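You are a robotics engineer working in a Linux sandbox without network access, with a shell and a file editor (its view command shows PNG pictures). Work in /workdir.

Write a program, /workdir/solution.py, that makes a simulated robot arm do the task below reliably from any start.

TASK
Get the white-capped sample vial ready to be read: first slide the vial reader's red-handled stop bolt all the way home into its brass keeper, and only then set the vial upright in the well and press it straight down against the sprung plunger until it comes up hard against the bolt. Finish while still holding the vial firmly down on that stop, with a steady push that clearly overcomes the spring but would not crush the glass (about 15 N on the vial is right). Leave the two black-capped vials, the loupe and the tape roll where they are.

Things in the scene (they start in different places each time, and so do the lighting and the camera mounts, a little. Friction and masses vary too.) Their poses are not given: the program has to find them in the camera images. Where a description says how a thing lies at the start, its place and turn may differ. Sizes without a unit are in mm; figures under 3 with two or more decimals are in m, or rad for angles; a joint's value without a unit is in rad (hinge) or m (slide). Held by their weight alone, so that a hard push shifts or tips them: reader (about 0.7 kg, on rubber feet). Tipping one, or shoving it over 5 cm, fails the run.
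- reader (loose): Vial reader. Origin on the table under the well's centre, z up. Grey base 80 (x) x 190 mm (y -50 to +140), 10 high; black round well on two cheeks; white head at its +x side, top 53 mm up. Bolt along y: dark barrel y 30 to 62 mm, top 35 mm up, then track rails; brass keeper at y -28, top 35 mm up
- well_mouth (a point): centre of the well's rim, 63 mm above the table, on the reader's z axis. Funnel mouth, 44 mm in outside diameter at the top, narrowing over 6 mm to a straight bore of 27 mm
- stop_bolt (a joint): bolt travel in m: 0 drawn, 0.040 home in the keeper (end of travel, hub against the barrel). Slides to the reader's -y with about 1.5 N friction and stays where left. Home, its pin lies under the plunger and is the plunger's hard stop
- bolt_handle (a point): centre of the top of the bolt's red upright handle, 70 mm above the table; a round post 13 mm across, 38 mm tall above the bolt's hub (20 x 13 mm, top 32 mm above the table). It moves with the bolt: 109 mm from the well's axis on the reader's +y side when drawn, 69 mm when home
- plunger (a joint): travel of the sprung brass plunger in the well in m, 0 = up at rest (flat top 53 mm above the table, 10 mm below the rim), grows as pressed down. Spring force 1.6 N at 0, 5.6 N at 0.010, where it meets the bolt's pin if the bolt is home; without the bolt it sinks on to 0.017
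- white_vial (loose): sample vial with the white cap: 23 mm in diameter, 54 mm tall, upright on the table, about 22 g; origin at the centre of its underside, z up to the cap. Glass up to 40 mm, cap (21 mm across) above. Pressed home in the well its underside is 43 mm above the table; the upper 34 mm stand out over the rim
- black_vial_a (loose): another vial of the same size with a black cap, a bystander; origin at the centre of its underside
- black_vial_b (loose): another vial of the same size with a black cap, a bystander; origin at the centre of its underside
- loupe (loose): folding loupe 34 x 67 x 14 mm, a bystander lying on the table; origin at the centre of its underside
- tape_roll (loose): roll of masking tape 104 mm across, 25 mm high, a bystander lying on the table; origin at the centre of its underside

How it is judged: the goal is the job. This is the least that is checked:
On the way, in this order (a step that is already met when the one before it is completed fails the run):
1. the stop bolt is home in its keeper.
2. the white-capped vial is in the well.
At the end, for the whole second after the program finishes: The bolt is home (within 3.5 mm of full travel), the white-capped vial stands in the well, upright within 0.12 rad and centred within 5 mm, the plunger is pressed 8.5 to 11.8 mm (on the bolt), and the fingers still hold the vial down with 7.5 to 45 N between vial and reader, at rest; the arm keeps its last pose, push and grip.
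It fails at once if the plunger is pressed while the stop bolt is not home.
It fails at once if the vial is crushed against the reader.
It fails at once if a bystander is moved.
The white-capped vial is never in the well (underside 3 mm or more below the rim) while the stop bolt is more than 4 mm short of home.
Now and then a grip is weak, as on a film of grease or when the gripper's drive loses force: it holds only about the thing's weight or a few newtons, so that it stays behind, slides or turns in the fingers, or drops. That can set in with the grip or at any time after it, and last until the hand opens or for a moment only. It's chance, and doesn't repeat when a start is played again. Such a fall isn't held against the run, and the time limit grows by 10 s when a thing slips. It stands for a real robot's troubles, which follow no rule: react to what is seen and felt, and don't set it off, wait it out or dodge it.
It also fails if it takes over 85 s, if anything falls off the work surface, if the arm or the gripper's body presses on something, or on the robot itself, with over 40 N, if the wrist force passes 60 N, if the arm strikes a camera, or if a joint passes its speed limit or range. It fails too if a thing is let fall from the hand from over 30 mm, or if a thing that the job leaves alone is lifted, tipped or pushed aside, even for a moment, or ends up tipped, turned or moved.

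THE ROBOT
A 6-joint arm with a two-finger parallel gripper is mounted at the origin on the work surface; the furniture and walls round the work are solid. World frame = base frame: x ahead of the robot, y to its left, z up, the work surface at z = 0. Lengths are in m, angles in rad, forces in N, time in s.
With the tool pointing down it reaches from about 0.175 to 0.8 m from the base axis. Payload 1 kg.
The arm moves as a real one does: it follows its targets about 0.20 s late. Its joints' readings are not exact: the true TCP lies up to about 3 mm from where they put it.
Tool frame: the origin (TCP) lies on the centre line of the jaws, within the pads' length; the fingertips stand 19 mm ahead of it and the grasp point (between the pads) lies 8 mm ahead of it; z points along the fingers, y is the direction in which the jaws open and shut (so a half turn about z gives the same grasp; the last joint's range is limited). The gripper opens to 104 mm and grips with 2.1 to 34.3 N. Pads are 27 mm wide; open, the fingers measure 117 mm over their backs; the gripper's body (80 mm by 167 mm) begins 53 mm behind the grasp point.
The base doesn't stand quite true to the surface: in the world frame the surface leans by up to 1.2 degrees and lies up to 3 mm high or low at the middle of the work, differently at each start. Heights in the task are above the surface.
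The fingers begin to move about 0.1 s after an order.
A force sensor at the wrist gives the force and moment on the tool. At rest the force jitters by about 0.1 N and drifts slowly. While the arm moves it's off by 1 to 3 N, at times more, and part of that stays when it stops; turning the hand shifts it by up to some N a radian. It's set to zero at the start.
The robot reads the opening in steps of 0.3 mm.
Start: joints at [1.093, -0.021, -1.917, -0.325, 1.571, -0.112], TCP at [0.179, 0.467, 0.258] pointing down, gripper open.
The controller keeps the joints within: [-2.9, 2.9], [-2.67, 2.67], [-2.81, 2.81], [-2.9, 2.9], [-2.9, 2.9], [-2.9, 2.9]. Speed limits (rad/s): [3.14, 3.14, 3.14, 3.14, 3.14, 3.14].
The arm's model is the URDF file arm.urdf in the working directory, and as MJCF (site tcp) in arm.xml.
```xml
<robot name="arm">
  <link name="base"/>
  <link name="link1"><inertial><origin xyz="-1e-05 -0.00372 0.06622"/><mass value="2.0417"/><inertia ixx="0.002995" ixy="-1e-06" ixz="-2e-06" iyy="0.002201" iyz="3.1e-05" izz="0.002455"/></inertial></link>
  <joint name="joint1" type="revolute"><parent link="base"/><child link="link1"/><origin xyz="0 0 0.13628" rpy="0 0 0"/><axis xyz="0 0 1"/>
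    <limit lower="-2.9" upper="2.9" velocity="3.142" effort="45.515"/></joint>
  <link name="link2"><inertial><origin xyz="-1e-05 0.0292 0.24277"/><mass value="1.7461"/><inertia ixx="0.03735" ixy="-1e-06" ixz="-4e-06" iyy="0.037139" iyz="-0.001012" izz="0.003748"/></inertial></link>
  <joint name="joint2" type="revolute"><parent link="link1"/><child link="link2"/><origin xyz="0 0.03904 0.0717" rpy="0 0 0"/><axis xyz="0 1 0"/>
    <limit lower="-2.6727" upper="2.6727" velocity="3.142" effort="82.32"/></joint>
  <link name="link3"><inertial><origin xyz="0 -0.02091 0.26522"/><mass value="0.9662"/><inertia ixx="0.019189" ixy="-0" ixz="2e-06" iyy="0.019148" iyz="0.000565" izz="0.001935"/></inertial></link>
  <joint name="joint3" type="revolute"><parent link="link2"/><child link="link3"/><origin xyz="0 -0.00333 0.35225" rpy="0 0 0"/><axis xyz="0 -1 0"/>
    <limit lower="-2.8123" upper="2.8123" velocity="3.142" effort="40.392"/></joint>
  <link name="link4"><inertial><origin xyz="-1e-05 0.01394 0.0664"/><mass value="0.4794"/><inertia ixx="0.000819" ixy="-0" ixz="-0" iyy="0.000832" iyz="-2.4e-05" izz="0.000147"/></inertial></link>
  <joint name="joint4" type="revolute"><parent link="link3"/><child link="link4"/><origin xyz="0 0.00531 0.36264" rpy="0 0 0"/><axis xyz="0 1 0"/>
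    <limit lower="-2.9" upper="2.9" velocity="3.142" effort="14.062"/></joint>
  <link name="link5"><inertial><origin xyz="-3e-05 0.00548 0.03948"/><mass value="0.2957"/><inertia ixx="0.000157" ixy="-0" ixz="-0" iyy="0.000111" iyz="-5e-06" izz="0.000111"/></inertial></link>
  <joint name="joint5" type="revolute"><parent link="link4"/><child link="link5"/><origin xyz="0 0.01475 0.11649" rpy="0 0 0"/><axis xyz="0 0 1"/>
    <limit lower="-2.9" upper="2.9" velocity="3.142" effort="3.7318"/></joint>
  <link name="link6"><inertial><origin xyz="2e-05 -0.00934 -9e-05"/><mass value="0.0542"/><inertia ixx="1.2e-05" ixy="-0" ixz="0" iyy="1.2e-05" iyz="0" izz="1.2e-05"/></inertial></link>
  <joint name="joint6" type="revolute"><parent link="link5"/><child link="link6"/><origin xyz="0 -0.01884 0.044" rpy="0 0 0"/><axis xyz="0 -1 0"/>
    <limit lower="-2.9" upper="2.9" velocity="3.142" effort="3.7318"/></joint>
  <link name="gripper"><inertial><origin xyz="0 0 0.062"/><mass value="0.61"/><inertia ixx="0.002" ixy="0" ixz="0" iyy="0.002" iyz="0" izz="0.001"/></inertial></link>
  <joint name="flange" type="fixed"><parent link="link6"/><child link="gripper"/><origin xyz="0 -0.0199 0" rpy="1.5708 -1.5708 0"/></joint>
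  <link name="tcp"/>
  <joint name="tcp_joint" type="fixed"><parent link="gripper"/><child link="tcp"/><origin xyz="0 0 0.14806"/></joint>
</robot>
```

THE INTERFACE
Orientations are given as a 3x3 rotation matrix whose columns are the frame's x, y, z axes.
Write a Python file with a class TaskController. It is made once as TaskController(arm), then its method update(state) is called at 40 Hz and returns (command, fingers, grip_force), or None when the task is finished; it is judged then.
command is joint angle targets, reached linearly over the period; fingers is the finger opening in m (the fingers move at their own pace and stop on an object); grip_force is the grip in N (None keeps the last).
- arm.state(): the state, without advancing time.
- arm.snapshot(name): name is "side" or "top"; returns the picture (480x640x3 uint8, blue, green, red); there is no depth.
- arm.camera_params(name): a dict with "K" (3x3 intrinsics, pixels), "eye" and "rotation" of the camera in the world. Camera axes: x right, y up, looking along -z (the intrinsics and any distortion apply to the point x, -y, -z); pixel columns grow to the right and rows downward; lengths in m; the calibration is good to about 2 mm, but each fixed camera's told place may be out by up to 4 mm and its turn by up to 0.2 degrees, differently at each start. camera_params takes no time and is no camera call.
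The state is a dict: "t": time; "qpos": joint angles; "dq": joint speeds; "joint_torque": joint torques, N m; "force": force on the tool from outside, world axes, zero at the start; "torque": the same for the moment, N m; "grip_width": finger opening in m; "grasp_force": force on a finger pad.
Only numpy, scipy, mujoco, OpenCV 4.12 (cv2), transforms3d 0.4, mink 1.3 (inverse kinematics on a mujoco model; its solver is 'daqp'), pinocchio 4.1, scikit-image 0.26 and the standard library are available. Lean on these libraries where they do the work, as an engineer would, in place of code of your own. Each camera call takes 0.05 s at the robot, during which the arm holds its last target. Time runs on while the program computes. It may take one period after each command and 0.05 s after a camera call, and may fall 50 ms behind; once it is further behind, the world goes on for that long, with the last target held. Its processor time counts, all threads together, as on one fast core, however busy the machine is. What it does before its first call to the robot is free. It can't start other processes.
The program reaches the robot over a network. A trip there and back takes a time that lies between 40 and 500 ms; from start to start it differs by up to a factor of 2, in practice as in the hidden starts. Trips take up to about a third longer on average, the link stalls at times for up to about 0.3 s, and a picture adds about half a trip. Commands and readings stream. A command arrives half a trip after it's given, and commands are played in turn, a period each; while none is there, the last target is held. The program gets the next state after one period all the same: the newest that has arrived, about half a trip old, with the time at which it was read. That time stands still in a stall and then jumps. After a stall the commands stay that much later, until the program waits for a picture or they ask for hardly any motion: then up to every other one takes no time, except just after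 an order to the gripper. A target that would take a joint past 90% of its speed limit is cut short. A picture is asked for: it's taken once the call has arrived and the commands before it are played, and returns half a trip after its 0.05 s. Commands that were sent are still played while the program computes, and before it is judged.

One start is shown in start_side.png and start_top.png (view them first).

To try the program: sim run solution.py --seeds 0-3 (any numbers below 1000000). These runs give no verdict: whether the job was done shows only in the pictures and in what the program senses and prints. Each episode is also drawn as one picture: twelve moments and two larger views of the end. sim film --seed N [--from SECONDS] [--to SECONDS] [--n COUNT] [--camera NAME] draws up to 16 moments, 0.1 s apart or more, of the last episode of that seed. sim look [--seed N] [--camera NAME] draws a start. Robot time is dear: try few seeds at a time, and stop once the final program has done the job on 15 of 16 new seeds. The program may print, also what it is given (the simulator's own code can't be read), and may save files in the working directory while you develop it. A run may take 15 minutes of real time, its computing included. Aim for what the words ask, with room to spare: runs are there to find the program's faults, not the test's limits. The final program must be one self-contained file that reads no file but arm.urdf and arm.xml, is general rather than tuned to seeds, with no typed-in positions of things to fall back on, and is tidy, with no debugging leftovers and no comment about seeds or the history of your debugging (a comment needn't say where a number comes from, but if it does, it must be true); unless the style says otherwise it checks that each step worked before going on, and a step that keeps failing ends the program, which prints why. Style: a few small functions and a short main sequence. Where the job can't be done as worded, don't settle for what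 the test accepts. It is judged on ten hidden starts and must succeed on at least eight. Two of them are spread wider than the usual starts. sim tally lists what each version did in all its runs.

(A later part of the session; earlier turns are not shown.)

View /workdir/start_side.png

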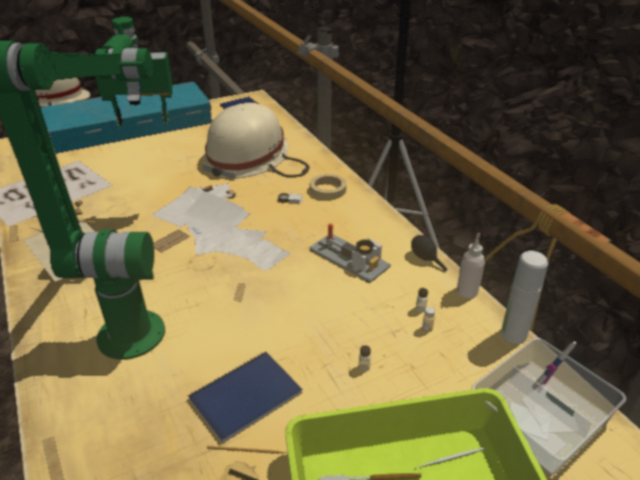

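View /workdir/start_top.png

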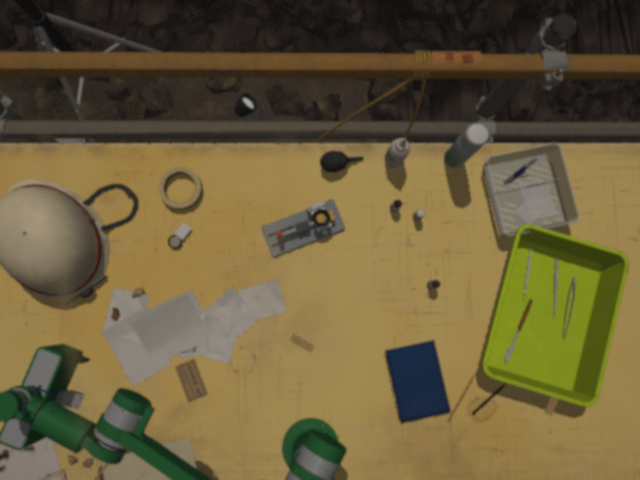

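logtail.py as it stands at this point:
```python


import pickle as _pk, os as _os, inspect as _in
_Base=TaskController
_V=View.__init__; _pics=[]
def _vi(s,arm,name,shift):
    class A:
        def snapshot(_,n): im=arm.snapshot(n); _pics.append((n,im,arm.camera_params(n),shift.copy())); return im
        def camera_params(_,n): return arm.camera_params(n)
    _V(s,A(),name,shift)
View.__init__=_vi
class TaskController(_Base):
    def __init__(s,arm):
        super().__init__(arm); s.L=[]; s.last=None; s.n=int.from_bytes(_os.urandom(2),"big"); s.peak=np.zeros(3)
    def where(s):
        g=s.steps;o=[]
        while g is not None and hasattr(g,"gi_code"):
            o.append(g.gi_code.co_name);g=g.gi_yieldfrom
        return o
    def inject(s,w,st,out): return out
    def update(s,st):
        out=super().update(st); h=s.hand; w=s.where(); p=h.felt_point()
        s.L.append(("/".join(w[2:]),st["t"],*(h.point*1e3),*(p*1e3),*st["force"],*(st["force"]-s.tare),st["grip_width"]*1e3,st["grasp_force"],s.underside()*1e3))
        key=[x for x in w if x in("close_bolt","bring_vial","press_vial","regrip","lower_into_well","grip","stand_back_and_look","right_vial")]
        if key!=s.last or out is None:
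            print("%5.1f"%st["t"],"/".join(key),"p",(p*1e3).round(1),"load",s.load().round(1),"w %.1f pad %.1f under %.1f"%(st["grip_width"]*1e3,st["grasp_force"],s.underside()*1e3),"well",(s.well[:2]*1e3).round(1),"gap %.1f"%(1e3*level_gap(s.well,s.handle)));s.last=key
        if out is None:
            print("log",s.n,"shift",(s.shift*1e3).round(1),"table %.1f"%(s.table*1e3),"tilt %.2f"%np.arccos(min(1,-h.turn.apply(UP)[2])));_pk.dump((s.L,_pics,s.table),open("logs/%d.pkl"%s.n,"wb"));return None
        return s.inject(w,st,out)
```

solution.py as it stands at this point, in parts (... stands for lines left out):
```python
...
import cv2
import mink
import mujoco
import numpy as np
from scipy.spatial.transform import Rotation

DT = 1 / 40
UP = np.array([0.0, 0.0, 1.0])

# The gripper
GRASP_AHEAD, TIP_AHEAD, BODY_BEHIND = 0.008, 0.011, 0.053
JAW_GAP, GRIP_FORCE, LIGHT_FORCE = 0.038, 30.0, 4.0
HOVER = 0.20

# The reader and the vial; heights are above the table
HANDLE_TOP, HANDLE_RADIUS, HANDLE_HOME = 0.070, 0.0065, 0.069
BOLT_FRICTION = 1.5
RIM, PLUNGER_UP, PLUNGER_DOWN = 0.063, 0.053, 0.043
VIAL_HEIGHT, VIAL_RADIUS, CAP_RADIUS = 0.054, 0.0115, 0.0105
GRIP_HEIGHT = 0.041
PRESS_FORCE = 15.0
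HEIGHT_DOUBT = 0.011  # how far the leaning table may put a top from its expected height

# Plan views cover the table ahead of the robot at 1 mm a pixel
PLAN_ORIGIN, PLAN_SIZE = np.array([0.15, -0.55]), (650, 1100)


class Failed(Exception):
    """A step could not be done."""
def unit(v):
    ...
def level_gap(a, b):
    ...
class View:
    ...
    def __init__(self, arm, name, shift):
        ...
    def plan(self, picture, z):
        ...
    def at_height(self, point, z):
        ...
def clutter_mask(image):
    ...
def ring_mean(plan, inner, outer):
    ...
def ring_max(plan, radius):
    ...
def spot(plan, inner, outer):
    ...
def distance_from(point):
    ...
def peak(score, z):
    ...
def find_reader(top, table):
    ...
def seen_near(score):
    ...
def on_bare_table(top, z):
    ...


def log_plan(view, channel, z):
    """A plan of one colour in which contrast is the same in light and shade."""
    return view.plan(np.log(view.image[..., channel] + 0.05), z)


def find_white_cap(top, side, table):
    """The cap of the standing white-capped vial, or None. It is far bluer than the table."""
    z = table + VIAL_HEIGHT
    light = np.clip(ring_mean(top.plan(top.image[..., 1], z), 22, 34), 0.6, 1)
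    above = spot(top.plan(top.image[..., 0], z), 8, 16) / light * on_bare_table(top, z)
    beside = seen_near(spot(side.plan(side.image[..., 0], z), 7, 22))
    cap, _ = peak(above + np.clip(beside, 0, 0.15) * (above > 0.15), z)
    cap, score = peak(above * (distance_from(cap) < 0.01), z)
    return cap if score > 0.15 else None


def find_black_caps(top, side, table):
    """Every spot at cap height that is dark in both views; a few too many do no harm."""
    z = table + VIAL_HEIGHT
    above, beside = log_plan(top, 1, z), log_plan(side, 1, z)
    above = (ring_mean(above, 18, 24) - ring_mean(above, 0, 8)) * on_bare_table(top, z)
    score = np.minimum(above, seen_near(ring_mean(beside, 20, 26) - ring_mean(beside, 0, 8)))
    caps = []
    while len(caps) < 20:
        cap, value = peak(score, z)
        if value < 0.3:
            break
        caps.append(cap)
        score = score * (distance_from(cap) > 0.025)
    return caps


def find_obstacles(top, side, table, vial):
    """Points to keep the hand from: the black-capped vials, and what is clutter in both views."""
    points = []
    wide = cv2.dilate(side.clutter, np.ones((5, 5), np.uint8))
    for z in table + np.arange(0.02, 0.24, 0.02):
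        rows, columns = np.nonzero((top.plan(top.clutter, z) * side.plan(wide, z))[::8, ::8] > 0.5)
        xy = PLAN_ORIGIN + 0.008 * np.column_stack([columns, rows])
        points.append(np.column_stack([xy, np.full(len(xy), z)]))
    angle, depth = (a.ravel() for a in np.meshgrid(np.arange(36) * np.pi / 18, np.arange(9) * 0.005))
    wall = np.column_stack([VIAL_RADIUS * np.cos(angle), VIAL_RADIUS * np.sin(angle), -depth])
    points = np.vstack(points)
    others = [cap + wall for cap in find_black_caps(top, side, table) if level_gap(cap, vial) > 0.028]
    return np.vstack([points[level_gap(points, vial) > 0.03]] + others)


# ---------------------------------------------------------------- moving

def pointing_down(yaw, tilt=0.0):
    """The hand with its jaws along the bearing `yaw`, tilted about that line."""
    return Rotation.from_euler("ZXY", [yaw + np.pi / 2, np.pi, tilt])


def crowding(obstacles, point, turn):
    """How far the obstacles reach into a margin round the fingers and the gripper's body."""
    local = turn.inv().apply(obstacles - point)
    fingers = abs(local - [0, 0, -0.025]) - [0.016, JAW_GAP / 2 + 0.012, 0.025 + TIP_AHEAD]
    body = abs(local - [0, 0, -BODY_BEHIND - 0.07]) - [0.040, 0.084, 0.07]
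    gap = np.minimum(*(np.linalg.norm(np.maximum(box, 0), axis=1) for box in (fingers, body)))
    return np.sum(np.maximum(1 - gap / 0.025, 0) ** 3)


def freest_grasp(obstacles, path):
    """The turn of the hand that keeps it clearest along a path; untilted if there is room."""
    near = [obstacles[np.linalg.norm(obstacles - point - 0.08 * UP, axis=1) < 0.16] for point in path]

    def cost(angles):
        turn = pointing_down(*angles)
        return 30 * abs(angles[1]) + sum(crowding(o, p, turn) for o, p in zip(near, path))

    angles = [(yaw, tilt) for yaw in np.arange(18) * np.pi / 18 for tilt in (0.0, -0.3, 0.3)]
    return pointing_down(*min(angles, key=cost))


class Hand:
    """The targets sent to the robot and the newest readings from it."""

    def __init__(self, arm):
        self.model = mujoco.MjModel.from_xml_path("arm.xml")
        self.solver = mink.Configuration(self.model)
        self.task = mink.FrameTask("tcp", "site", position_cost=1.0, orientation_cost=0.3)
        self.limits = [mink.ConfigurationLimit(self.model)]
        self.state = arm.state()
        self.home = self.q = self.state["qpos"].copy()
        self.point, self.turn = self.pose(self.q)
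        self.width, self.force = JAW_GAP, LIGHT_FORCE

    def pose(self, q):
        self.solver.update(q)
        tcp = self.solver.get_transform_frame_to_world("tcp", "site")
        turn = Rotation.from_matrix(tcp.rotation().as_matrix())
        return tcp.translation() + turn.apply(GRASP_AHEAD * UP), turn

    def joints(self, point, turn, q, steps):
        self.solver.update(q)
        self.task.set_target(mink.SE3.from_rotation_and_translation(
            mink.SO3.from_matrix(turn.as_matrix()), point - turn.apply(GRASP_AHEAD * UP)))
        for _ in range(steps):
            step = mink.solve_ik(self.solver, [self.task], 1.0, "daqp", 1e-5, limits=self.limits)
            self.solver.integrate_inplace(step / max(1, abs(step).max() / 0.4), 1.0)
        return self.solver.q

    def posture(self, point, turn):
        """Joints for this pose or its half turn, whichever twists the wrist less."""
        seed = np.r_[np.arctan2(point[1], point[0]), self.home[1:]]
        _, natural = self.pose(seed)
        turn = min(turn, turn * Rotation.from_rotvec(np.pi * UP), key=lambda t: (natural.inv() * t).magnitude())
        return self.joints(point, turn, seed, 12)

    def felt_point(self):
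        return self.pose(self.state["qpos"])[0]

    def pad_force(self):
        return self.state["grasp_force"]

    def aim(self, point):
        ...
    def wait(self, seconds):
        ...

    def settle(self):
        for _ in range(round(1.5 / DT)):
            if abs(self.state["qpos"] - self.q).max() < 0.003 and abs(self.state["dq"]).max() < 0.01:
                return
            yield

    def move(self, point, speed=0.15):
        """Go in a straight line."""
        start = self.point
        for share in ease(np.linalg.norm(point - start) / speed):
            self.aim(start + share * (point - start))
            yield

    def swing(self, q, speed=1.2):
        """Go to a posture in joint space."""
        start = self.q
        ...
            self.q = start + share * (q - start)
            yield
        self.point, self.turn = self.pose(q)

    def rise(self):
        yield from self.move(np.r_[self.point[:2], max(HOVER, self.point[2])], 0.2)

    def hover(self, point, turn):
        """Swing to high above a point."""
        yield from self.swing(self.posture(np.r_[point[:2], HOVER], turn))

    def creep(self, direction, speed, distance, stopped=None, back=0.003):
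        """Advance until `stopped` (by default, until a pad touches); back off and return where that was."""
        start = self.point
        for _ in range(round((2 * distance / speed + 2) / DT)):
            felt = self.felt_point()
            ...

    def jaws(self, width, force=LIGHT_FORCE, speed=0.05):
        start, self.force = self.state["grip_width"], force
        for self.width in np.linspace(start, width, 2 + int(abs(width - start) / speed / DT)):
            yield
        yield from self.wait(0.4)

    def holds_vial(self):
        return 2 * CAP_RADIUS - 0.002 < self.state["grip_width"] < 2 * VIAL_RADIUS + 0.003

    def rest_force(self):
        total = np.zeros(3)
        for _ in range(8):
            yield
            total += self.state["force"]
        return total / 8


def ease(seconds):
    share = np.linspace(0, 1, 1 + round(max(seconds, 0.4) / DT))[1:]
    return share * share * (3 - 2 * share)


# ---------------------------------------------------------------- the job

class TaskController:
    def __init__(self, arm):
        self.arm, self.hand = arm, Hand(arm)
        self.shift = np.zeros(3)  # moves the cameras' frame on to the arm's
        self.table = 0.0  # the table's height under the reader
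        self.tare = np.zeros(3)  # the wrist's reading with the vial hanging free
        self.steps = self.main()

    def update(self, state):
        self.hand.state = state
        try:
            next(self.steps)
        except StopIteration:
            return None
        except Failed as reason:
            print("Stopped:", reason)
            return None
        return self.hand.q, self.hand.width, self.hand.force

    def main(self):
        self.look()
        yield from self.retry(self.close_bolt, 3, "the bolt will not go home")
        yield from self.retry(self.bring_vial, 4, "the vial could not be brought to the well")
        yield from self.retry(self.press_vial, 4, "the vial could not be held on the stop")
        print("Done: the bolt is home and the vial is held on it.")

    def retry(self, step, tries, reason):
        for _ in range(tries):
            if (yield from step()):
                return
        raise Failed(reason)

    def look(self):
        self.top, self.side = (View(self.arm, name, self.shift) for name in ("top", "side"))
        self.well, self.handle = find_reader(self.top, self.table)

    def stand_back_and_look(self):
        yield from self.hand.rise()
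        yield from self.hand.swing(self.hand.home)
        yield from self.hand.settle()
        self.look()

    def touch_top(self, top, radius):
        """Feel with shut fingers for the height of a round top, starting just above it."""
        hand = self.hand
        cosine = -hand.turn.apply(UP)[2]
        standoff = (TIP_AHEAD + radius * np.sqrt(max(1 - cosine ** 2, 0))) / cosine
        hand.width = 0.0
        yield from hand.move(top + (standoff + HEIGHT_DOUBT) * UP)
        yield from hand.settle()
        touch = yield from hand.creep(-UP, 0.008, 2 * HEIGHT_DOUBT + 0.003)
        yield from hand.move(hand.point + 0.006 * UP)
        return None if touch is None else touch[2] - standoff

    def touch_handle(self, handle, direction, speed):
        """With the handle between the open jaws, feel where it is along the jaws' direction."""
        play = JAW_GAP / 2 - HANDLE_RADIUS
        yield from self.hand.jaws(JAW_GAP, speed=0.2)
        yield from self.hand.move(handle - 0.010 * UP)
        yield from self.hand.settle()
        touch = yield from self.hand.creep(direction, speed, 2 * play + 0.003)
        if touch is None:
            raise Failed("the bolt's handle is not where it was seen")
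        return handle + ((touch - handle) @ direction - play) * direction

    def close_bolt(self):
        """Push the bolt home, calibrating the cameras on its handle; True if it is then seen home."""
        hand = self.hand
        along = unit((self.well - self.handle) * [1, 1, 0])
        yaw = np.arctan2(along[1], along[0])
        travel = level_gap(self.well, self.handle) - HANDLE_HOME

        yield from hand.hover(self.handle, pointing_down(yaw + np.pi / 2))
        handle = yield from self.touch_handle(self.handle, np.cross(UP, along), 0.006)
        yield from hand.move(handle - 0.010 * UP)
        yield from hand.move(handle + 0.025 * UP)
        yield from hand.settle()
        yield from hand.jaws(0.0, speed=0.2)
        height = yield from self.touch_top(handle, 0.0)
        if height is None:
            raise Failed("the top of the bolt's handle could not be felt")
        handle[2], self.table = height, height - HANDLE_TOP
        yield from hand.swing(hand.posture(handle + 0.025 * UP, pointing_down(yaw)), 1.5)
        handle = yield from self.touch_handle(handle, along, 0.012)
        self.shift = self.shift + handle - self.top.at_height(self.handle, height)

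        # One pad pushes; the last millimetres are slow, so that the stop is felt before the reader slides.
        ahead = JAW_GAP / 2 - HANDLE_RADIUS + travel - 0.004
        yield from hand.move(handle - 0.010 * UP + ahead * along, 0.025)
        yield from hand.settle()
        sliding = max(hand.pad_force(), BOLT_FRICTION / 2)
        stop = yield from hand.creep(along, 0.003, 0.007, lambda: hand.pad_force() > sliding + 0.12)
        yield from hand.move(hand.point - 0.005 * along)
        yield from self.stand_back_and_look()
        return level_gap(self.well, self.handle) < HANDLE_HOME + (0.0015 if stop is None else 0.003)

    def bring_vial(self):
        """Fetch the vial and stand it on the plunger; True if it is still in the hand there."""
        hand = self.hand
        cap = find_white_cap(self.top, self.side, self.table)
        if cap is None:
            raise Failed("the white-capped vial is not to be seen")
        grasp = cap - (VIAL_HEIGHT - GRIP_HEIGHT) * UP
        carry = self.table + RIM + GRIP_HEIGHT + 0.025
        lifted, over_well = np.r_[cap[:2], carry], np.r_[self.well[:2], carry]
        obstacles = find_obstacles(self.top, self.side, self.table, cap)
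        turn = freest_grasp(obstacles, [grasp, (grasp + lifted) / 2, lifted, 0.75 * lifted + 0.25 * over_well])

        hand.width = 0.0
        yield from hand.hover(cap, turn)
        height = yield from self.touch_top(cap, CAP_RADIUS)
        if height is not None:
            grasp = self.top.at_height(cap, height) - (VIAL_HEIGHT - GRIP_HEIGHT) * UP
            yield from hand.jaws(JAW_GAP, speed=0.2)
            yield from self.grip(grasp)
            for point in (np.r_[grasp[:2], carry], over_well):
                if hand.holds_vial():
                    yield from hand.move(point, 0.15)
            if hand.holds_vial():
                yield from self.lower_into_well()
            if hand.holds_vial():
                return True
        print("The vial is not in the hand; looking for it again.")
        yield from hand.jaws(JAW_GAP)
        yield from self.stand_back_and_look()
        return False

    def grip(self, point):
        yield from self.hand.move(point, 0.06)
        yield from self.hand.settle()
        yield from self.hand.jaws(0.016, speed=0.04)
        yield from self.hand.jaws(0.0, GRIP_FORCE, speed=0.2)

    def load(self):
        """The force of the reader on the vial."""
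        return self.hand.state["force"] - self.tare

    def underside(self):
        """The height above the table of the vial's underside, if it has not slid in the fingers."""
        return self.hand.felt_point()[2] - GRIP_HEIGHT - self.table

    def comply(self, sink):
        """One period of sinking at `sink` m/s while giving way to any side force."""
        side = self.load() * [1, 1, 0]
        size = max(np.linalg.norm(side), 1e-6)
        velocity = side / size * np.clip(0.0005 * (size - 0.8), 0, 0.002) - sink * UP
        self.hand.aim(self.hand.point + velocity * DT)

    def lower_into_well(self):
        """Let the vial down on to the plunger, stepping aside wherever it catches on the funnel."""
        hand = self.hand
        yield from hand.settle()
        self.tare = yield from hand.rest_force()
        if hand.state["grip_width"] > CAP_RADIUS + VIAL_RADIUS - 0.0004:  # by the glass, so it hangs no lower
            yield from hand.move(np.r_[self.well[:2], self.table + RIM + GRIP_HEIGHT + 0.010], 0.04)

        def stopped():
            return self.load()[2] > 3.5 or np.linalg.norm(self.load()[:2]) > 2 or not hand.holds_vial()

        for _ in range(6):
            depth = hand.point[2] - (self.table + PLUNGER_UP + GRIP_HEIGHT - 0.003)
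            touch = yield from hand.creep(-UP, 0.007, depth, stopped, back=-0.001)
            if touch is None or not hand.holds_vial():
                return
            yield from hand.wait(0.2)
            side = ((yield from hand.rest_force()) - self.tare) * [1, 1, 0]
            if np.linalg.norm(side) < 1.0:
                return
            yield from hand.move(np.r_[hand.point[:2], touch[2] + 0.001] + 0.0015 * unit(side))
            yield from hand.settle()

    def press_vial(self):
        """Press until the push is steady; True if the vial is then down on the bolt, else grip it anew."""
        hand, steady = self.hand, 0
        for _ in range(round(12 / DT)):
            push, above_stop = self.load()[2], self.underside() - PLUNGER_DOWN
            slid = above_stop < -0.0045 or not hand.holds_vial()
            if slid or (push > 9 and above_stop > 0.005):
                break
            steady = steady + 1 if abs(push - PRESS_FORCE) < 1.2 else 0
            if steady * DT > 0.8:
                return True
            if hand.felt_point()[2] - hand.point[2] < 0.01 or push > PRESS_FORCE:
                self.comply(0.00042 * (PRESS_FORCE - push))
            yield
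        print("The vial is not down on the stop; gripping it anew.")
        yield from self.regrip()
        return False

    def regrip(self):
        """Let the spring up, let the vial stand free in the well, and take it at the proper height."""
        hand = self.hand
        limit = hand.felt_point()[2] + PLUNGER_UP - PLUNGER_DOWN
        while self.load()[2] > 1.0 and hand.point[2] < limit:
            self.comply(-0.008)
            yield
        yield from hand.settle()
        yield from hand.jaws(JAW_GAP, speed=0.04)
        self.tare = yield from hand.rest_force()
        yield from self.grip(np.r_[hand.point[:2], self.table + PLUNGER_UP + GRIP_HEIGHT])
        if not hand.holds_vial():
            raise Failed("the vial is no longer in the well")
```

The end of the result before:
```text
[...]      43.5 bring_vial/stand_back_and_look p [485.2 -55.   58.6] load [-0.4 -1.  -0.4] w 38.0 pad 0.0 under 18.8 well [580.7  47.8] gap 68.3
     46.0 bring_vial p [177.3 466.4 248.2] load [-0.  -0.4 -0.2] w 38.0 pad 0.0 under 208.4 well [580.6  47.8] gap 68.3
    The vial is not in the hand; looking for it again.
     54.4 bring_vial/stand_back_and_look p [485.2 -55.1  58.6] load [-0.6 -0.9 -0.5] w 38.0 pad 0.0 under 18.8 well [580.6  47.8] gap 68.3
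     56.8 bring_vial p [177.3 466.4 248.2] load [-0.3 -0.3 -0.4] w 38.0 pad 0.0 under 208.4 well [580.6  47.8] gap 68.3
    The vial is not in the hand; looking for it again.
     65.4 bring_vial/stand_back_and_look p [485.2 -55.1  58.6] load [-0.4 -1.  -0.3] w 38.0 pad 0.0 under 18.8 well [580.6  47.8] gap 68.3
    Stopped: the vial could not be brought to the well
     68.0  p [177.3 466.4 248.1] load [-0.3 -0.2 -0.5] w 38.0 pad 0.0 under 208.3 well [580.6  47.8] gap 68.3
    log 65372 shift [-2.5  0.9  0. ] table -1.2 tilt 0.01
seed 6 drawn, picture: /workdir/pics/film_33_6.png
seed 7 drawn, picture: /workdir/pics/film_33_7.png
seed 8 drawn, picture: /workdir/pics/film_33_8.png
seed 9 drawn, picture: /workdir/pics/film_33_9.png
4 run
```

```bash
cd /workdir; cat > v4.py <<'E'
import pickle,cv2,numpy as np
rows=[]
for n,k,c in ((19700,2,(.537,-.066)),(56741,2,(.46,-.25)),(15929,3,(.529,-.249)),(65372,2,(.485,-.055))):
    P=pickle.load(open(f'logs/{n}.pkl','rb'))[1];r=[]
    for kk in (k,k+1):
      for j in (0,1):
        if 2*kk+j>=len(P): r.append(r[-1]);continue
        _,im,cam,sh=P[2*kk+j];u=cam['K']@np.diag([1,-1,-1])@cam['rotation'].T@(np.r_[c,.012]-cam['eye']-sh);u=u[:2]/u[2]
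        r.append(cv2.resize(cv2.getRectSubPix(im,(60,60),tuple(u)),None,fx=6,fy=6,interpolation=cv2.INTER_CUBIC))
    rows.append(np.hstack(r))
cv2.imwrite('z.png',np.vstack(rows))
E
python v4.py
```

View /workdir/z.png

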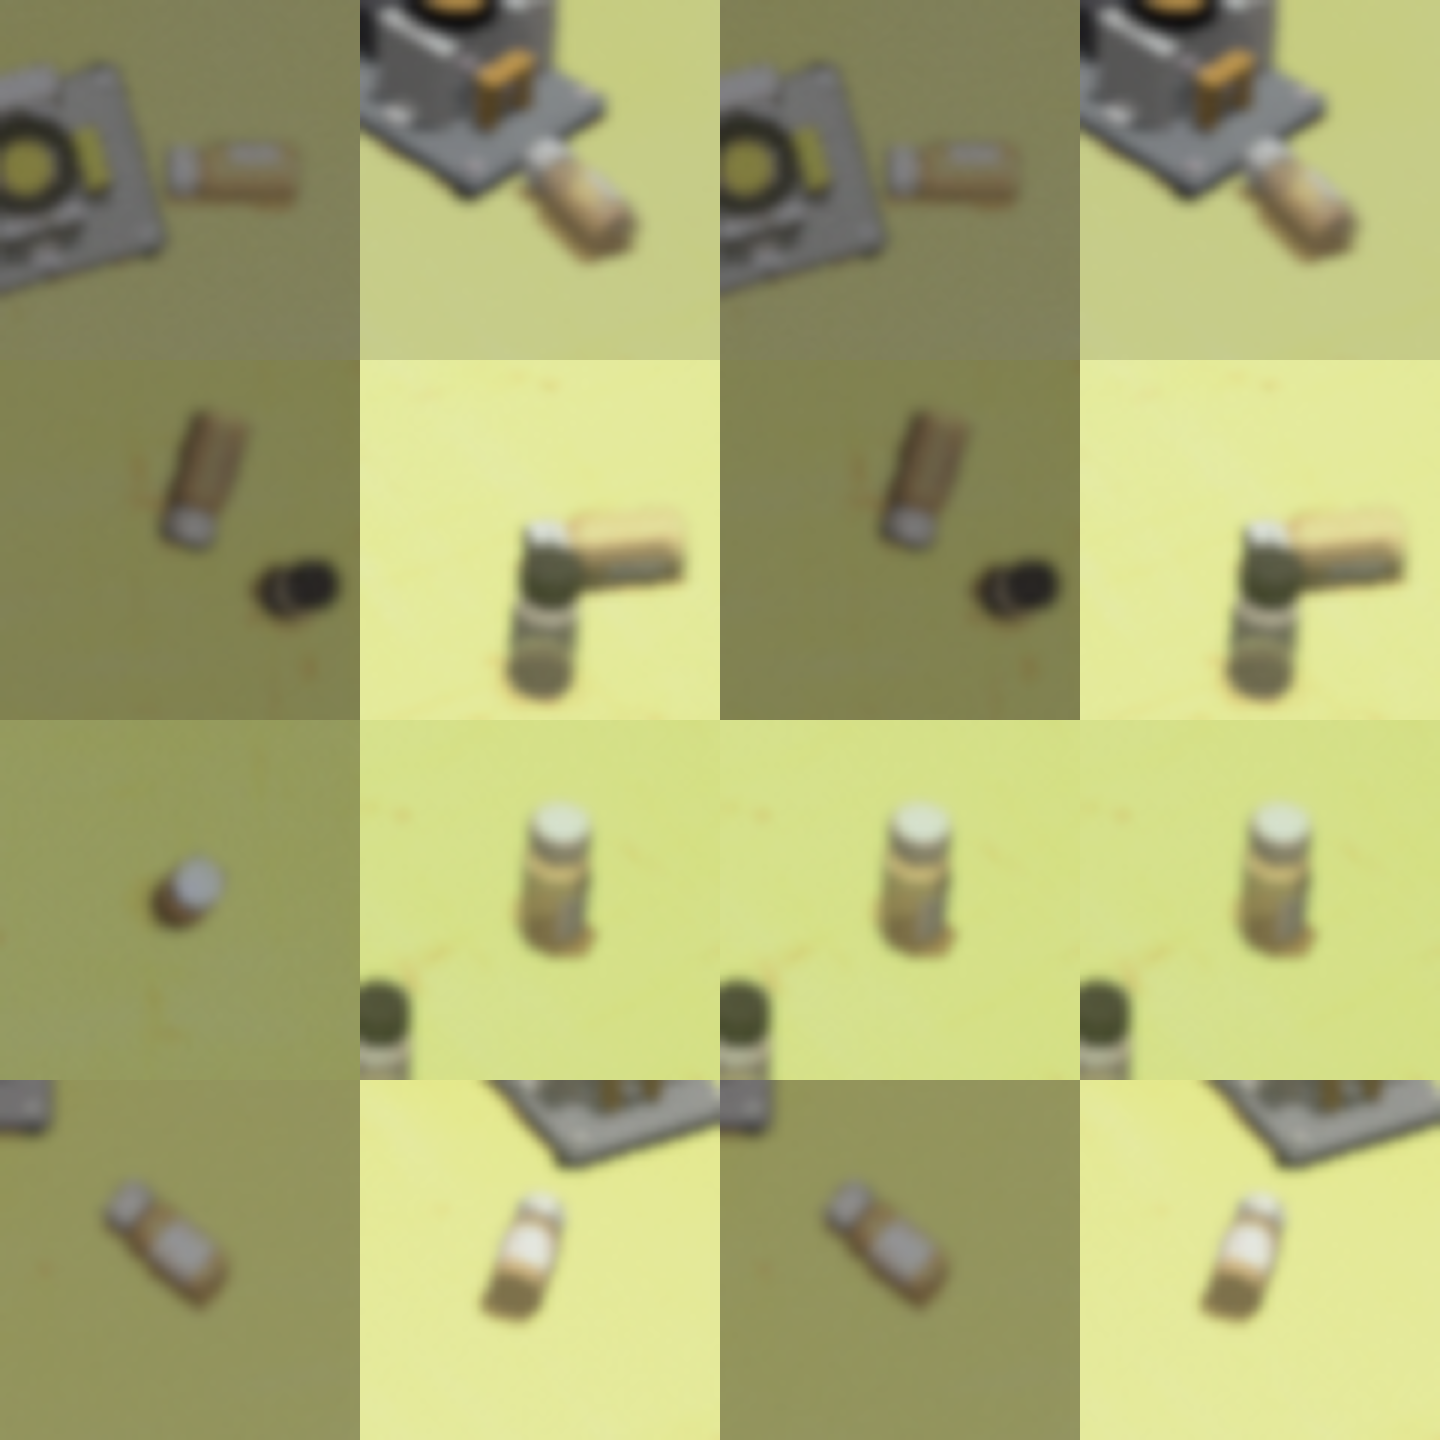

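```bash
cd /workdir; cp solution.py v1_solution.py; python - <<'E'
s=open('solution.py').read()
s=s.replace("HEIGHT_DOUBT = 0.011  # how far the leaning table may put a top from its expected height\n","LYING_GRIP = 0.038  # from the underside, along a vial that lies on its side\n")
s=s.replace("GRASP_AHEAD, TIP_AHEAD, BODY_BEHIND = 0.008, 0.011, 0.053","GRASP_AHEAD, TIP_AHEAD, BODY_BEHIND, PAD_WIDTH = 0.008, 0.011, 0.053, 0.027").replace("0.038, 30.0, 4.0","0.038, 32.0, 4.0")
a=s.index('def find_white_cap');b=s.index('def find_black_caps')
s=s[:a]+'''def find_white_cap(top, side, table, parked):
    """The cap of the standing white-capped vial, or None. It is far bluer than the table."""
    z = table + VIAL_HEIGHT
    light = np.clip(ring_mean(top.plan(top.image[..., 1], z), 22, 34), 0.6, 1)
    above = spot(top.plan(top.image[..., 0], z), 8, 16) / light * on_bare_table(top, z)
    above *= distance_from(top.at_height(parked, z)) > 0.15
    beside = seen_near(spot(side.plan(side.image[..., 0], z), 7, 22))
    cap, _ = peak(above + np.clip(beside, 0, 0.15) * (above > 0.15), z)
    cap, score = peak(above * (distance_from(cap) < 0.01), z)
    return cap if score > 0.15 else None


def stands_in_well(top, before, well, table):
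    """Whether a white cap has appeared over the plunger."""
    bluer = top.plan(top.image[..., 0] - before.image[..., 0], table + PLUNGER_UP + VIAL_HEIGHT)
    return bluer[distance_from(well) < 0.006].mean() > 0.25


def find_lying_vial(top, before, table):
    """The centre and the direction of the cap of a vial that lies where none did before, or None."""
    z = table + VIAL_RADIUS
    bare = cv2.medianBlur(cv2.convertScaleAbs(top.image, alpha=128), 61) / np.float32(128)
    changes = [cv2.GaussianBlur(top.image - old, (0, 0), 0.6) for old in (before.image, bare)]
    new = top.plan(np.clip(np.minimum(*(np.linalg.norm(c, axis=2) for c in changes)) / 0.08 - 0.5, 0, 1), z)
    white = top.plan(np.clip(np.minimum(*(c[..., 0] for c in changes)) / 0.25, 0, 1), z)
    rough, _ = peak(ring_mean(new, 0, 25), z)
    new, white = (cv2.getRectSubPix(p, (141, 141), tuple((rough[:2] - PLAN_ORIGIN) * 1e3)) for p in (new, white))
    offsets = np.dstack(np.mgrid[-40:41, -40:41][::-1])

    def match(plan, axis, centre, half_length, half_width):
        """How well the plan fills a rectangle (in mm) and leaves its border empty."""
        out = np.maximum(abs(offsets @ axis - centre) - half_length, abs(offsets @ [-axis[1], axis[0]]) - half_width)
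        inside, border = out < -1, (out > 1.5) & (out < 7)
        return cv2.filter2D(plan, -1, inside / inside.sum() - 0.7 * border / border.sum())

    fits = []
    for angle in np.arange(90) * np.pi / 45:
        axis = np.array([np.cos(angle), np.sin(angle)])
        _, score, _, place = cv2.minMaxLoc(match(new, axis, 0, 27, 11.5) + match(white, axis, 20, 7, 10.5))
        fits.append((score, rough + np.r_[np.subtract(place, 70) * 1e-3, 0], np.r_[axis, 0]))
    score, centre, axis = max(fits, key=lambda fit: fit[0])
    return (centre, axis) if score > 0.7 else None


'''+s[b:]
s=s.replace("np.arange(0.02, 0.24, 0.02)","np.arange(0.01, 0.24, 0.02)").replace("level_gap(points, vial) > 0.03]","level_gap(points, vial) > 0.033]")
a=s.index('def crowding');b=s.index('class Hand')
s=s[:a]+'''def crowding(obstacles, point, turn):
    """How far the obstacles reach into a margin round the fingers and the gripper's body."""
    local = turn.inv().apply(obstacles - point)
    fingers = abs(local - [0, 0, -0.025]) - [0.016, JAW_GAP / 2 + 0.012, 0.025 + TIP_AHEAD]
    body = abs(local - [0, 0, -BODY_BEHIND - 0.07]) - [0.040, 0.084, 0.07]
    gap = np.minimum(*(np.linalg.norm(np.maximum(box, 0), axis=1) for box in (fingers, body)))
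    return np.sum(np.maximum(1 - gap / 0.025, 0) ** 3)


def within(obstacles, point, distance):
    return obstacles[np.linalg.norm(obstacles - point, axis=1) < distance]


def freest_grasp(obstacles, path):
    """The turn of the hand that keeps it clearest along a path; untilted if there is room."""
    near = [within(obstacles, point + 0.08 * UP, 0.16) for point in path]

    def cost(angles):
        turn = pointing_down(*angles)
        return 30 * abs(angles[1]) + sum(crowding(o, p, turn) for o, p in zip(near, path))

    angles = [(yaw, tilt) for yaw in np.arange(18) * np.pi / 18 for tilt in (0.0, -0.3, 0.3)]
    return pointing_down(*min(angles, key=cost))


def lowest_corner(turn):
    """How far the fingers reach below the grasp point."""
    return abs(turn.as_matrix()[2]) @ [PAD_WIDTH / 2, 0, TIP_AHEAD]


def plan_righting(hand, obstacles, grasp, axis, release):
    """The hand's turns for taking a lying vial and for standing it up, the tilt shared between the two."""
    jaws = np.cross(UP, axis)
    near_grasp, near_release = within(obstacles, grasp, 0.24), within(obstacles, release, 0.24)
    plans = []
    for tilt in np.radians([10, 25, 40, 55]):
        turn = Rotation.from_rotvec(tilt * jaws) * pointing_down(np.arctan2(jaws[1], jaws[0]))
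        q = hand.posture(grasp, turn)
        if not hand.is_sound(q, grasp):
            continue
        _, take = hand.pose(q)
        cost = 3 * crowding(near_grasp, grasp + 0.008 * UP, take) - 40 * tilt
        for spin in np.arange(12) * np.pi / 6:
            stand = Rotation.from_rotvec(spin * UP) * Rotation.from_rotvec(-np.pi / 2 * jaws) * take
            end = hand.posture(release, stand, either_way=False)
            if hand.is_sound(end, release):
                plans.append((cost + crowding(near_release, release, stand) + 3 * abs(end - q).max(), take, stand))
    if not plans:
        raise Failed("the fallen vial lies out of reach")
    return min(plans, key=lambda plan: plan[0])[1:]


'''+s[b:]
a=s.index('    def posture');b=s.index('    def felt_point')
s=s[:a]+'''    def posture(self, point, turn, either_way=True):
        """Joints for this pose or, if either way will do and it twists the wrist less, its half turn."""
        seed = np.r_[np.arctan2(point[1], point[0]), self.home[1:]]
        if either_way:
            natural = self.pose(seed)[1].inv()
            turn = min(turn, turn * Rotation.from_rotvec(np.pi * UP), key=lambda t: (natural * t).magnitude())
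        return self.joints(point, turn, seed, 14)

    def is_sound(self, q, point):
        """Whether q reaches the point, well inside the joints' ranges, with the wrist clear of table and base."""
        reached = np.linalg.norm(self.pose(q)[0] - point) < 1e-4
        wrist = self.solver.data.body("link4").xpos
        return reached and abs(q).max() < 2.7 and q[2] < -0.4 and wrist[2] > 0.11 and np.hypot(*wrist[:2]) > 0.16

'''+s[b:]
s=s.replace('''    def move(self, point, speed=0.15):
        """Go in a straight line."""
        start = self.point
        for share in ease(np.linalg.norm(point - start) / speed):
''','''    def move(self, point, speed=0.15, stopped=lambda: False):
        """Go in a straight line, unless `stopped` on the way."""
        start = self.point
        for share in ease(np.linalg.norm(point - start) / speed):
            if stopped():
                return
''')
s=s.replace('''    def hover(self, point, turn):
        """Swing to high above a point."""
        yield from self.swing(self.posture(np.r_[point[:2], HOVER], turn))
''','''    def hover(self, point, turn, either_way=True):
        """Rise, and swing to high above a point."""
        yield from self.rise()
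        yield from self.swing(self.posture(np.r_[point[:2], HOVER], turn, either_way))
''').replace("        yield from self.move(np.r_[self.point[:2], max(HOVER, self.point[2])], 0.2)","        if self.point[2] < HOVER - 0.001:\n            yield from self.move(np.r_[self.point[:2], HOVER], 0.2)")
a=s.index('    def holds_vial');b=s.index('    def rest_force')
s=s[:a]+'''    def grip(self):
        """Shut gently on the vial, then squeeze; open and try again if the squeeze is feeble."""
        for attempt in range(3):
            if attempt:
                print("The grip is weak; gripping again.")
                yield from self.jaws(0.030)
            yield from self.jaws(0.016, speed=0.04)
            yield from self.jaws(0.0, GRIP_FORCE, speed=0.2)
            if self.is_empty() or self.pad_force() > 0.6 * GRIP_FORCE:
                return
        raise Failed("the gripper has lost its force")

    def is_empty(self):
        return self.state["grip_width"] < 2 * CAP_RADIUS - 0.003

'''+s[b:]
s=s[:s.index('class TaskController')]+'''class TaskController:
    def __init__(self, arm):
        self.arm, self.hand = arm, Hand(arm)
        self.shift = np.zeros(3)  # moves the cameras' frame on to the arm's
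        self.touches = []  # points of the table, worked out from the tops of things touched
        self.before = None  # the top view from before the vial was first moved
        self.hang = -GRIP_HEIGHT * UP  # from the grasp point to the upright vial's underside
        self.tare = np.zeros(3)  # the wrist's reading with the vial hanging free
        self.steps = self.main()

    def update(self, state):
        self.hand.state = state
        try:
            next(self.steps)
        except StopIteration:
            return None
        except Failed as reason:
            print("Stopped:", reason)
            return None
        return self.hand.q, self.hand.width, self.hand.force

    def main(self):
        self.look()
        self.well, self.handle = find_reader(self.top, 0.0)
        yield from self.retry(self.close_bolt, 3, "the bolt will not go home")
        self.before = self.top
        yield from self.retry(self.bring_vial, 4, "the vial could not be brought to the well")
        yield from self.retry(self.press_vial, 4, "the vial could not be held on the stop")
        print("Done: the bolt is home and the vial is held on it.")

    def retry(self, step, tries, reason):
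        for _ in range(tries):
            if (yield from step()):
                return
        raise Failed(reason)

    def look(self):
        self.top, self.side = (View(self.arm, name, self.shift) for name in ("top", "side"))

    def stand_back_and_look(self):
        yield from self.hand.rise()
        yield from self.hand.swing(self.hand.home)
        yield from self.hand.settle()
        self.look()

    def table_at(self, point):
        """The table's height, from the flattest plane that fits the touches so far."""
        centre = np.mean(self.touches, axis=0)
        spread = self.touches - centre
        moments = spread.T @ spread
        slope = np.linalg.solve(moments[:2, :2] + 0.03 ** 2 * np.eye(2), moments[:2, 2])
        return centre[2] + (point - centre)[:2] @ slope

    def over_well(self, height):
        """The grasp point that puts the vial's underside on the well's axis at this height."""
        return np.r_[self.well[:2], self.table_at(self.well) + height] - self.hang

    def touch_top(self, top, radius, tallness, doubt):
        """Feel with shut fingers for the height of a round top within `doubt` of `top`; None if it is not there."""
        hand = self.hand
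        cosine = -hand.turn.apply(UP)[2]
        standoff = (TIP_AHEAD + radius * np.sqrt(max(1 - cosine ** 2, 0))) / cosine
        yield from hand.move(top + (standoff + doubt) * UP)
        yield from hand.settle()
        touch = yield from hand.creep(-UP, 0.008, 2 * doubt + 0.002)
        yield from hand.move(hand.point + 0.006 * UP)
        if touch is None:
            return None
        self.touches.append(touch - (standoff + tallness) * UP)
        return touch[2] - standoff

    # The bolt

    def touch_handle(self, handle, direction, speed):
        """Put the open jaws round the handle and feel where it is along their direction."""
        play = JAW_GAP / 2 - HANDLE_RADIUS
        yield from self.hand.move(handle - 0.010 * UP)
        yield from self.hand.settle()
        touch = yield from self.hand.creep(direction, speed, 2 * play + 0.003)
        if touch is None:
            raise Failed("the bolt's handle is not where it was seen")
        return handle + ((touch - handle) @ direction - play) * direction

    def locate_handle(self, along):
        """Feel the handle from the side, the top and behind, and correct the cameras by what is felt."""
        hand, yaw = self.hand, np.arctan2(along[1], along[0])
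        yield from hand.hover(self.handle, pointing_down(yaw + np.pi / 2))
        handle = yield from self.touch_handle(self.handle, np.cross(UP, along), 0.006)
        yield from hand.move(handle - 0.010 * UP)
        yield from hand.move(handle + 0.027 * UP)
        yield from hand.settle()
        yield from hand.jaws(0.0, speed=0.4)
        height = yield from self.touch_top(handle, 0.0, HANDLE_TOP, 0.012)
        if height is None:
            raise Failed("the top of the bolt's handle could not be felt")
        handle[2], hand.width = height, JAW_GAP
        yield from hand.swing(hand.posture(handle + 0.027 * UP, pointing_down(yaw)), 1.5)
        handle = yield from self.touch_handle(handle, along, 0.012)
        self.shift = self.shift + handle - self.top.at_height(self.handle, height)
        return handle

    def close_bolt(self):
        """Push the bolt with one pad, slowly at the last so as not to shove the reader; True if it is home."""
        hand = self.hand
        along = unit((self.well - self.handle) * [1, 1, 0])
        travel = level_gap(self.well, self.handle) - HANDLE_HOME
        handle = yield from self.locate_handle(along)
        ahead = JAW_GAP / 2 - HANDLE_RADIUS + travel - 0.0035
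        yield from hand.move(handle - 0.010 * UP + ahead * along, 0.025)
        yield from hand.settle()
        sliding = max(hand.pad_force(), BOLT_FRICTION / 2)  # the reading is the mean of the two pads
        stop = yield from hand.creep(along, 0.003, 0.007, lambda: hand.pad_force() > sliding + 0.12)
        yield from hand.move(hand.point - 0.005 * along)
        yield from self.stand_back_and_look()
        self.well, self.handle = find_reader(self.top, self.table_at(self.well))
        return level_gap(self.well, self.handle) < HANDLE_HOME + (0.0015 if stop is None else 0.003)

    # The vial

    def bring_vial(self):
        """Get the vial on to the plunger from wherever it is; True if it is held there."""
        if stands_in_well(self.top, self.before, self.well, self.table_at(self.well)):
            yield from self.take_in_well()
        elif not (yield from self.fetch_standing()):
            yield from self.fetch_lying()
        if not self.hand.is_empty():
            return True
        print("The vial is not in the hand; looking for it again.")
        self.hand.width = JAW_GAP
        yield from self.stand_back_and_look()
        return False

    def fetch_standing(self):
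        """Carry the standing vial to the well; False if there is no standing vial."""
        hand, table = self.hand, self.table_at(self.well)
        cap = find_white_cap(self.top, self.side, table, hand.point)
        if cap is None:
            return False
        cap = self.top.at_height(cap, self.table_at(cap) + VIAL_HEIGHT)
        self.hang = -GRIP_HEIGHT * UP
        grasp, arrival = cap - VIAL_HEIGHT * UP - self.hang, self.over_well(RIM + 0.025)
        lifted = np.r_[cap[:2], max(arrival[2], grasp[2] + VIAL_HEIGHT + 0.025)]
        obstacles = find_obstacles(self.top, self.side, table, cap)
        turn = freest_grasp(obstacles, [grasp, (grasp + lifted) / 2, lifted, 0.75 * lifted + 0.25 * arrival])

        hand.width = 0.0
        yield from hand.hover(cap, turn)
        doubt = 0.004 + 0.022 * level_gap(np.array(self.touches), cap).min()
        height = yield from self.touch_top(cap, CAP_RADIUS, VIAL_HEIGHT, doubt)
        if height is None:
            return False
        yield from hand.jaws(JAW_GAP, speed=0.2)
        yield from self.grip_at(self.top.at_height(cap, height) - VIAL_HEIGHT * UP - self.hang)
        yield from hand.move(np.r_[hand.point[:2], lifted[2]], 0.15, hand.is_empty)
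        yield from hand.move(self.over_well(RIM + 0.025), 0.15, hand.is_empty)
        yield from self.lower_into_well()
        return True

    def fetch_lying(self):
        """Take the fallen vial with the hand tilted, turn it upright, stand it in the well and grip it anew."""
        hand, table = self.hand, self.table_at(self.well)
        found = find_lying_vial(self.top, self.before, table)
        if found is None:
            raise Failed("the white-capped vial is not to be seen on the table")
        centre, axis = found
        centre = self.top.at_height(centre, self.table_at(centre) + VIAL_RADIUS)
        grasp = centre + (LYING_GRIP - VIAL_HEIGHT / 2) * axis
        obstacles = find_obstacles(self.top, self.side, table, centre)
        release = np.r_[self.well[:2], table + PLUNGER_UP + LYING_GRIP]
        take, stand = plan_righting(hand, obstacles, grasp, axis, release)

        hand.width = JAW_GAP
        yield from hand.hover(grasp, take, either_way=False)
        yield from hand.move(grasp + 0.035 * UP)
        yield from hand.settle()
        self.tare = yield from hand.rest_force()
        floor = self.table_at(grasp) + lowest_corner(take)
        touch = yield from hand.creep(-UP, 0.010, hand.point[2] - floor + 0.008,
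                                      lambda: hand.pad_force() > 0.2 or self.load()[2] > 5, back=0.002)
        if touch is None or touch[2] > floor + 0.007:
            raise Failed("the fingers cannot get down round the fallen vial")
        yield from self.grip_at(hand.point)
        underside = np.r_[(centre - VIAL_HEIGHT / 2 * axis)[:2], touch[2] - lowest_corner(take) + VIAL_RADIUS]
        self.hang = (stand * take.inv()).apply(underside - hand.point)
        if hand.is_empty():
            return
        yield from hand.hover(self.over_well(RIM), stand, either_way=False)
        yield from hand.move(self.over_well(RIM + 0.025), 0.1, hand.is_empty)
        yield from self.lower_into_well()
        if not hand.is_empty():
            yield from self.let_go()
            yield from self.take_in_well()

    def grip_at(self, point):
        yield from self.hand.move(point, 0.06)
        yield from self.hand.settle()
        self.tare = yield from self.hand.rest_force()
        yield from self.hand.grip()

    def take_in_well(self):
        """Grip from straight above the vial that stands free in the well."""
        along = self.well - self.handle
        self.hang, self.hand.width = -GRIP_HEIGHT * UP, JAW_GAP
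        yield from self.hand.hover(self.well, pointing_down(np.arctan2(along[1], along[0]) + np.pi / 2))
        yield from self.hand.move(self.over_well(PLUNGER_UP + 0.03))
        yield from self.grip_at(self.over_well(PLUNGER_UP))

    def load(self):
        """The force of the reader on the vial."""
        return self.hand.state["force"] - self.tare

    def above_stop(self):
        """How far the vial is from being pressed home, if it has not slid in the fingers."""
        return self.hand.felt_point()[2] - self.over_well(PLUNGER_DOWN)[2]

    def comply(self, sink):
        """One period of sinking at `sink` m/s while giving way to any side force."""
        side = self.load() * [1, 1, 0]
        size = max(np.linalg.norm(side), 1e-6)
        velocity = side / size * np.clip(0.0005 * (size - 0.8), 0, 0.002) - sink * UP
        self.hand.aim(self.hand.point + velocity * DT)

    def lower_into_well(self):
        """Let the vial down on to the plunger, stepping aside wherever it catches on the funnel."""
        hand = self.hand
        if hand.is_empty():
            return
        yield from hand.settle()
        self.tare = yield from hand.rest_force()

        def stopped():
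            return self.load()[2] > 3.5 or np.linalg.norm(self.load()[:2]) > 2 or hand.is_empty()

        if hand.state["grip_width"] > CAP_RADIUS + VIAL_RADIUS - 0.0004:  # held by the glass: it has not slid far
            yield from hand.move(self.over_well(RIM + 0.011), 0.04)
        for _ in range(6):
            depth = hand.point[2] - self.over_well(PLUNGER_UP - 0.002)[2]
            touch = yield from hand.creep(-UP, 0.007, depth, stopped, back=-0.001)
            if touch is None or hand.is_empty():
                return
            yield from hand.wait(0.2)
            side = ((yield from hand.rest_force()) - self.tare) * [1, 1, 0]
            if np.linalg.norm(side) < 1.0:
                return
            yield from hand.move(np.r_[hand.point[:2], touch[2] + 0.001] + 0.0015 * unit(side))
            yield from hand.settle()

    def let_go(self):
        """Let the spring up and open the jaws, leaving the vial standing in the well."""
        hand = self.hand
        limit = hand.felt_point()[2] + PLUNGER_UP - PLUNGER_DOWN
        while self.load()[2] > 1.0 and hand.point[2] < limit:
            self.comply(-0.008)
            yield
        yield from hand.settle()
        yield from hand.jaws(JAW_GAP, speed=0.04)

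    def press_vial(self):
        """Press until the push is steady; True if the vial is then down on the bolt, else grip it anew."""
        hand, steady = self.hand, 0
        for _ in range(round(12 / DT)):
            push = self.load()[2]
            slid = self.above_stop() < -0.0045 or hand.is_empty()
            if slid or (push > 9 and self.above_stop() > 0.0045):
                break
            steady = steady + 1 if abs(push - PRESS_FORCE) < 1.2 else 0
            if steady * DT > 0.8:
                return True
            if hand.felt_point()[2] - hand.point[2] < 0.01 or push > PRESS_FORCE:
                self.comply(0.00042 * (PRESS_FORCE - push))
            yield
        print("The vial is not down on the stop; gripping it anew.")
        yield from self.let_go()
        yield from self.grip_at(np.r_[hand.point[:2], self.over_well(PLUNGER_UP)[2]])
        if hand.is_empty():
            raise Failed("the vial is no longer in the well")
        return False
'''
open('solution.py','w').write(s)
t=open('logtail.py').read()
t=t.replace("s.underside()*1e3","s.und()").replace("    def inject","    def und(s): return (s.above_stop()+PLUNGER_DOWN)*1e3 if s.touches else 0.\n    def inject").replace("s.table*1e3","s.table_at(s.well)*1e3").replace("_pics,s.table)","_pics,s.table_at(s.well))").replace('"regrip","lower_into_well","grip","stand_back_and_look","right_vial"','"let_go","lower_into_well","grip_at","stand_back_and_look","fetch_lying","take_in_well"')
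open('logtail.py','w').write(t)
E
cat > t2.py <<'E'
import pickle,time,sys,numpy as np,cv2
from solution import *
class A:
    def __init__(s,e): s.e=e
    def snapshot(s,n): return s.e[1]
    def camera_params(s,n): return s.e[2]
    def state(s): return {"qpos":np.array([1.093,-0.021,-1.917,-0.325,1.571,-0.112])}
out=[]
for arg in sys.argv[1:]:
    n,k=map(int,arg.split(':'))
    _,P,table=pickle.load(open(f'logs/{n}.pkl','rb'));V=lambda e:View(A(e),'',e[3])
    bef,top,side=V(P[2]),V(P[2*k]),V(P[2*k+1]);w,h=find_reader(bef,table);t=time.process_time();hand=Hand(A(0))
    print(n,"inwell",stands_in_well(top,bef,w,table),"cap",find_white_cap(top,side,table,hand.point));f=find_lying_vial(top,bef,table);print(f,time.process_time()-t)
    if f is None: continue
    c,ax=f;o=find_obstacles(top,side,table,c);g=c+.011*ax;rel=np.r_[w[:2],table+.091]
    take,stand=plan_righting(hand,o,g,ax,rel);print(" take z",take.apply(UP).round(2),"crowd",crowding(o,g+.008*UP,take).round(),"stand z",stand.apply(UP).round(2),crowding(o,rel,stand).round(),"axis->",(stand*take.inv()).apply(ax).round(2),hand.posture(g,take,False).round(2),hand.posture(rel,stand,False).round(2),hand.posture(np.r_[rel[:2],.2],stand,False).round(2),time.process_time()-t)
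    im=cv2.getRectSubPix(top.plan(P[2*k][1],c[2]),(121,121),tuple((c[:2]-PLAN_ORIGIN)*1e3));im=cv2.resize(im,None,fx=3,fy=3);n=np.array([-ax[1],ax[0]])
    for a0,a1 in((-27,13),(13,27)): cv2.polylines(im,[np.int32([181+3*(a*ax[:2]+b*n) for a,b in((a0,-11),(a1,-11),(a1,11),(a0,11))])],True,(0,0,255),1)
    out.append(im)
cv2.imwrite('z.png',np.hstack(out))
E
python t2.py 19700:2 56741:2 15929:3 65372:2
```

View /workdir/z.png

```text
19700 inwell False cap [ 0.53674976 -0.06665605  0.05820776]
(array([ 0.53899776, -0.08696068,  0.01570776]), array([0.10452846, 0.9945219 , 0.        ])) 0.47415605799999994
 take z [-0.02 -0.17 -0.98] crowd 122.0 stand z [-0.1  -0.98 -0.17] 43.0 axis-> [0. 0. 1.] [-0.18  0.55 -2.01 -1.    1.4  -1.65] [ 0.23  0.66 -1.55  0.44  0.38  2.68] [ 0.23  0.51 -1.45  0.69  0.38  2.68] 0.8820271449999999
56741 inwell False cap [ 0.45960103 -0.24691871  0.06086927]
(array([ 0.48391235, -0.25895369,  0.01836927]), array([-0.9612617 ,  0.27563736,  0.        ])) 0.48332796200000017
 take z [ 0.17 -0.05 -0.98] crowd 36.0 stand z [-0.96 -0.24 -0.17] 45.0 axis-> [-0. -0.  1.] [-0.62  0.55 -2.14 -1.28  1.63 -0.34] [ 0.18  0.84 -1.17  0.96  1.51 -0.01] [ 0.18  0.74 -1.05  1.18  1.51 -0.01] 0.884017815
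15929 inwell False cap [ 0.52911126 -0.24916548  0.05553836]
(array([ 0.52601102, -0.24199781,  0.01303836]), array([ 0.5591929 , -0.82903757,  0.        ])) 0.49249163799999973
 take z [-0.24  0.35 -0.91] crowd 25.0 stand z [ 0.06 -0.9  -0.42] 9.0 axis-> [-0. -0.  1.] [-0.59  0.7  -1.54 -0.26  1.73  0.35] [ 0.42  0.52 -1.78 -0.09  0.55  2.29] [ 0.42  0.35 -1.68  0.18  0.55  2.29] 0.9330875610000002
65372 inwell False cap [ 0.48515327 -0.05507297  0.05283521]
(array([ 0.50001579, -0.04194279,  0.01033521]), array([-0.5591929 , -0.82903757,  0.        ])) 0.5051973790000002
 take z [ 0.24  0.35 -0.91] crowd 2.0 stand z [ 0.4  -0.81 -0.42] 52.0 axis-> [-0. -0.  1.] [-0.38  0.53 -2.27 -1.32  2.   -1.34] [ 0.29  0.8  -1.95 -1.52  0.47 -1.95] [ 0.29  0.5  -1.99 -1.26  0.47 -1.95] 0.961905808
```

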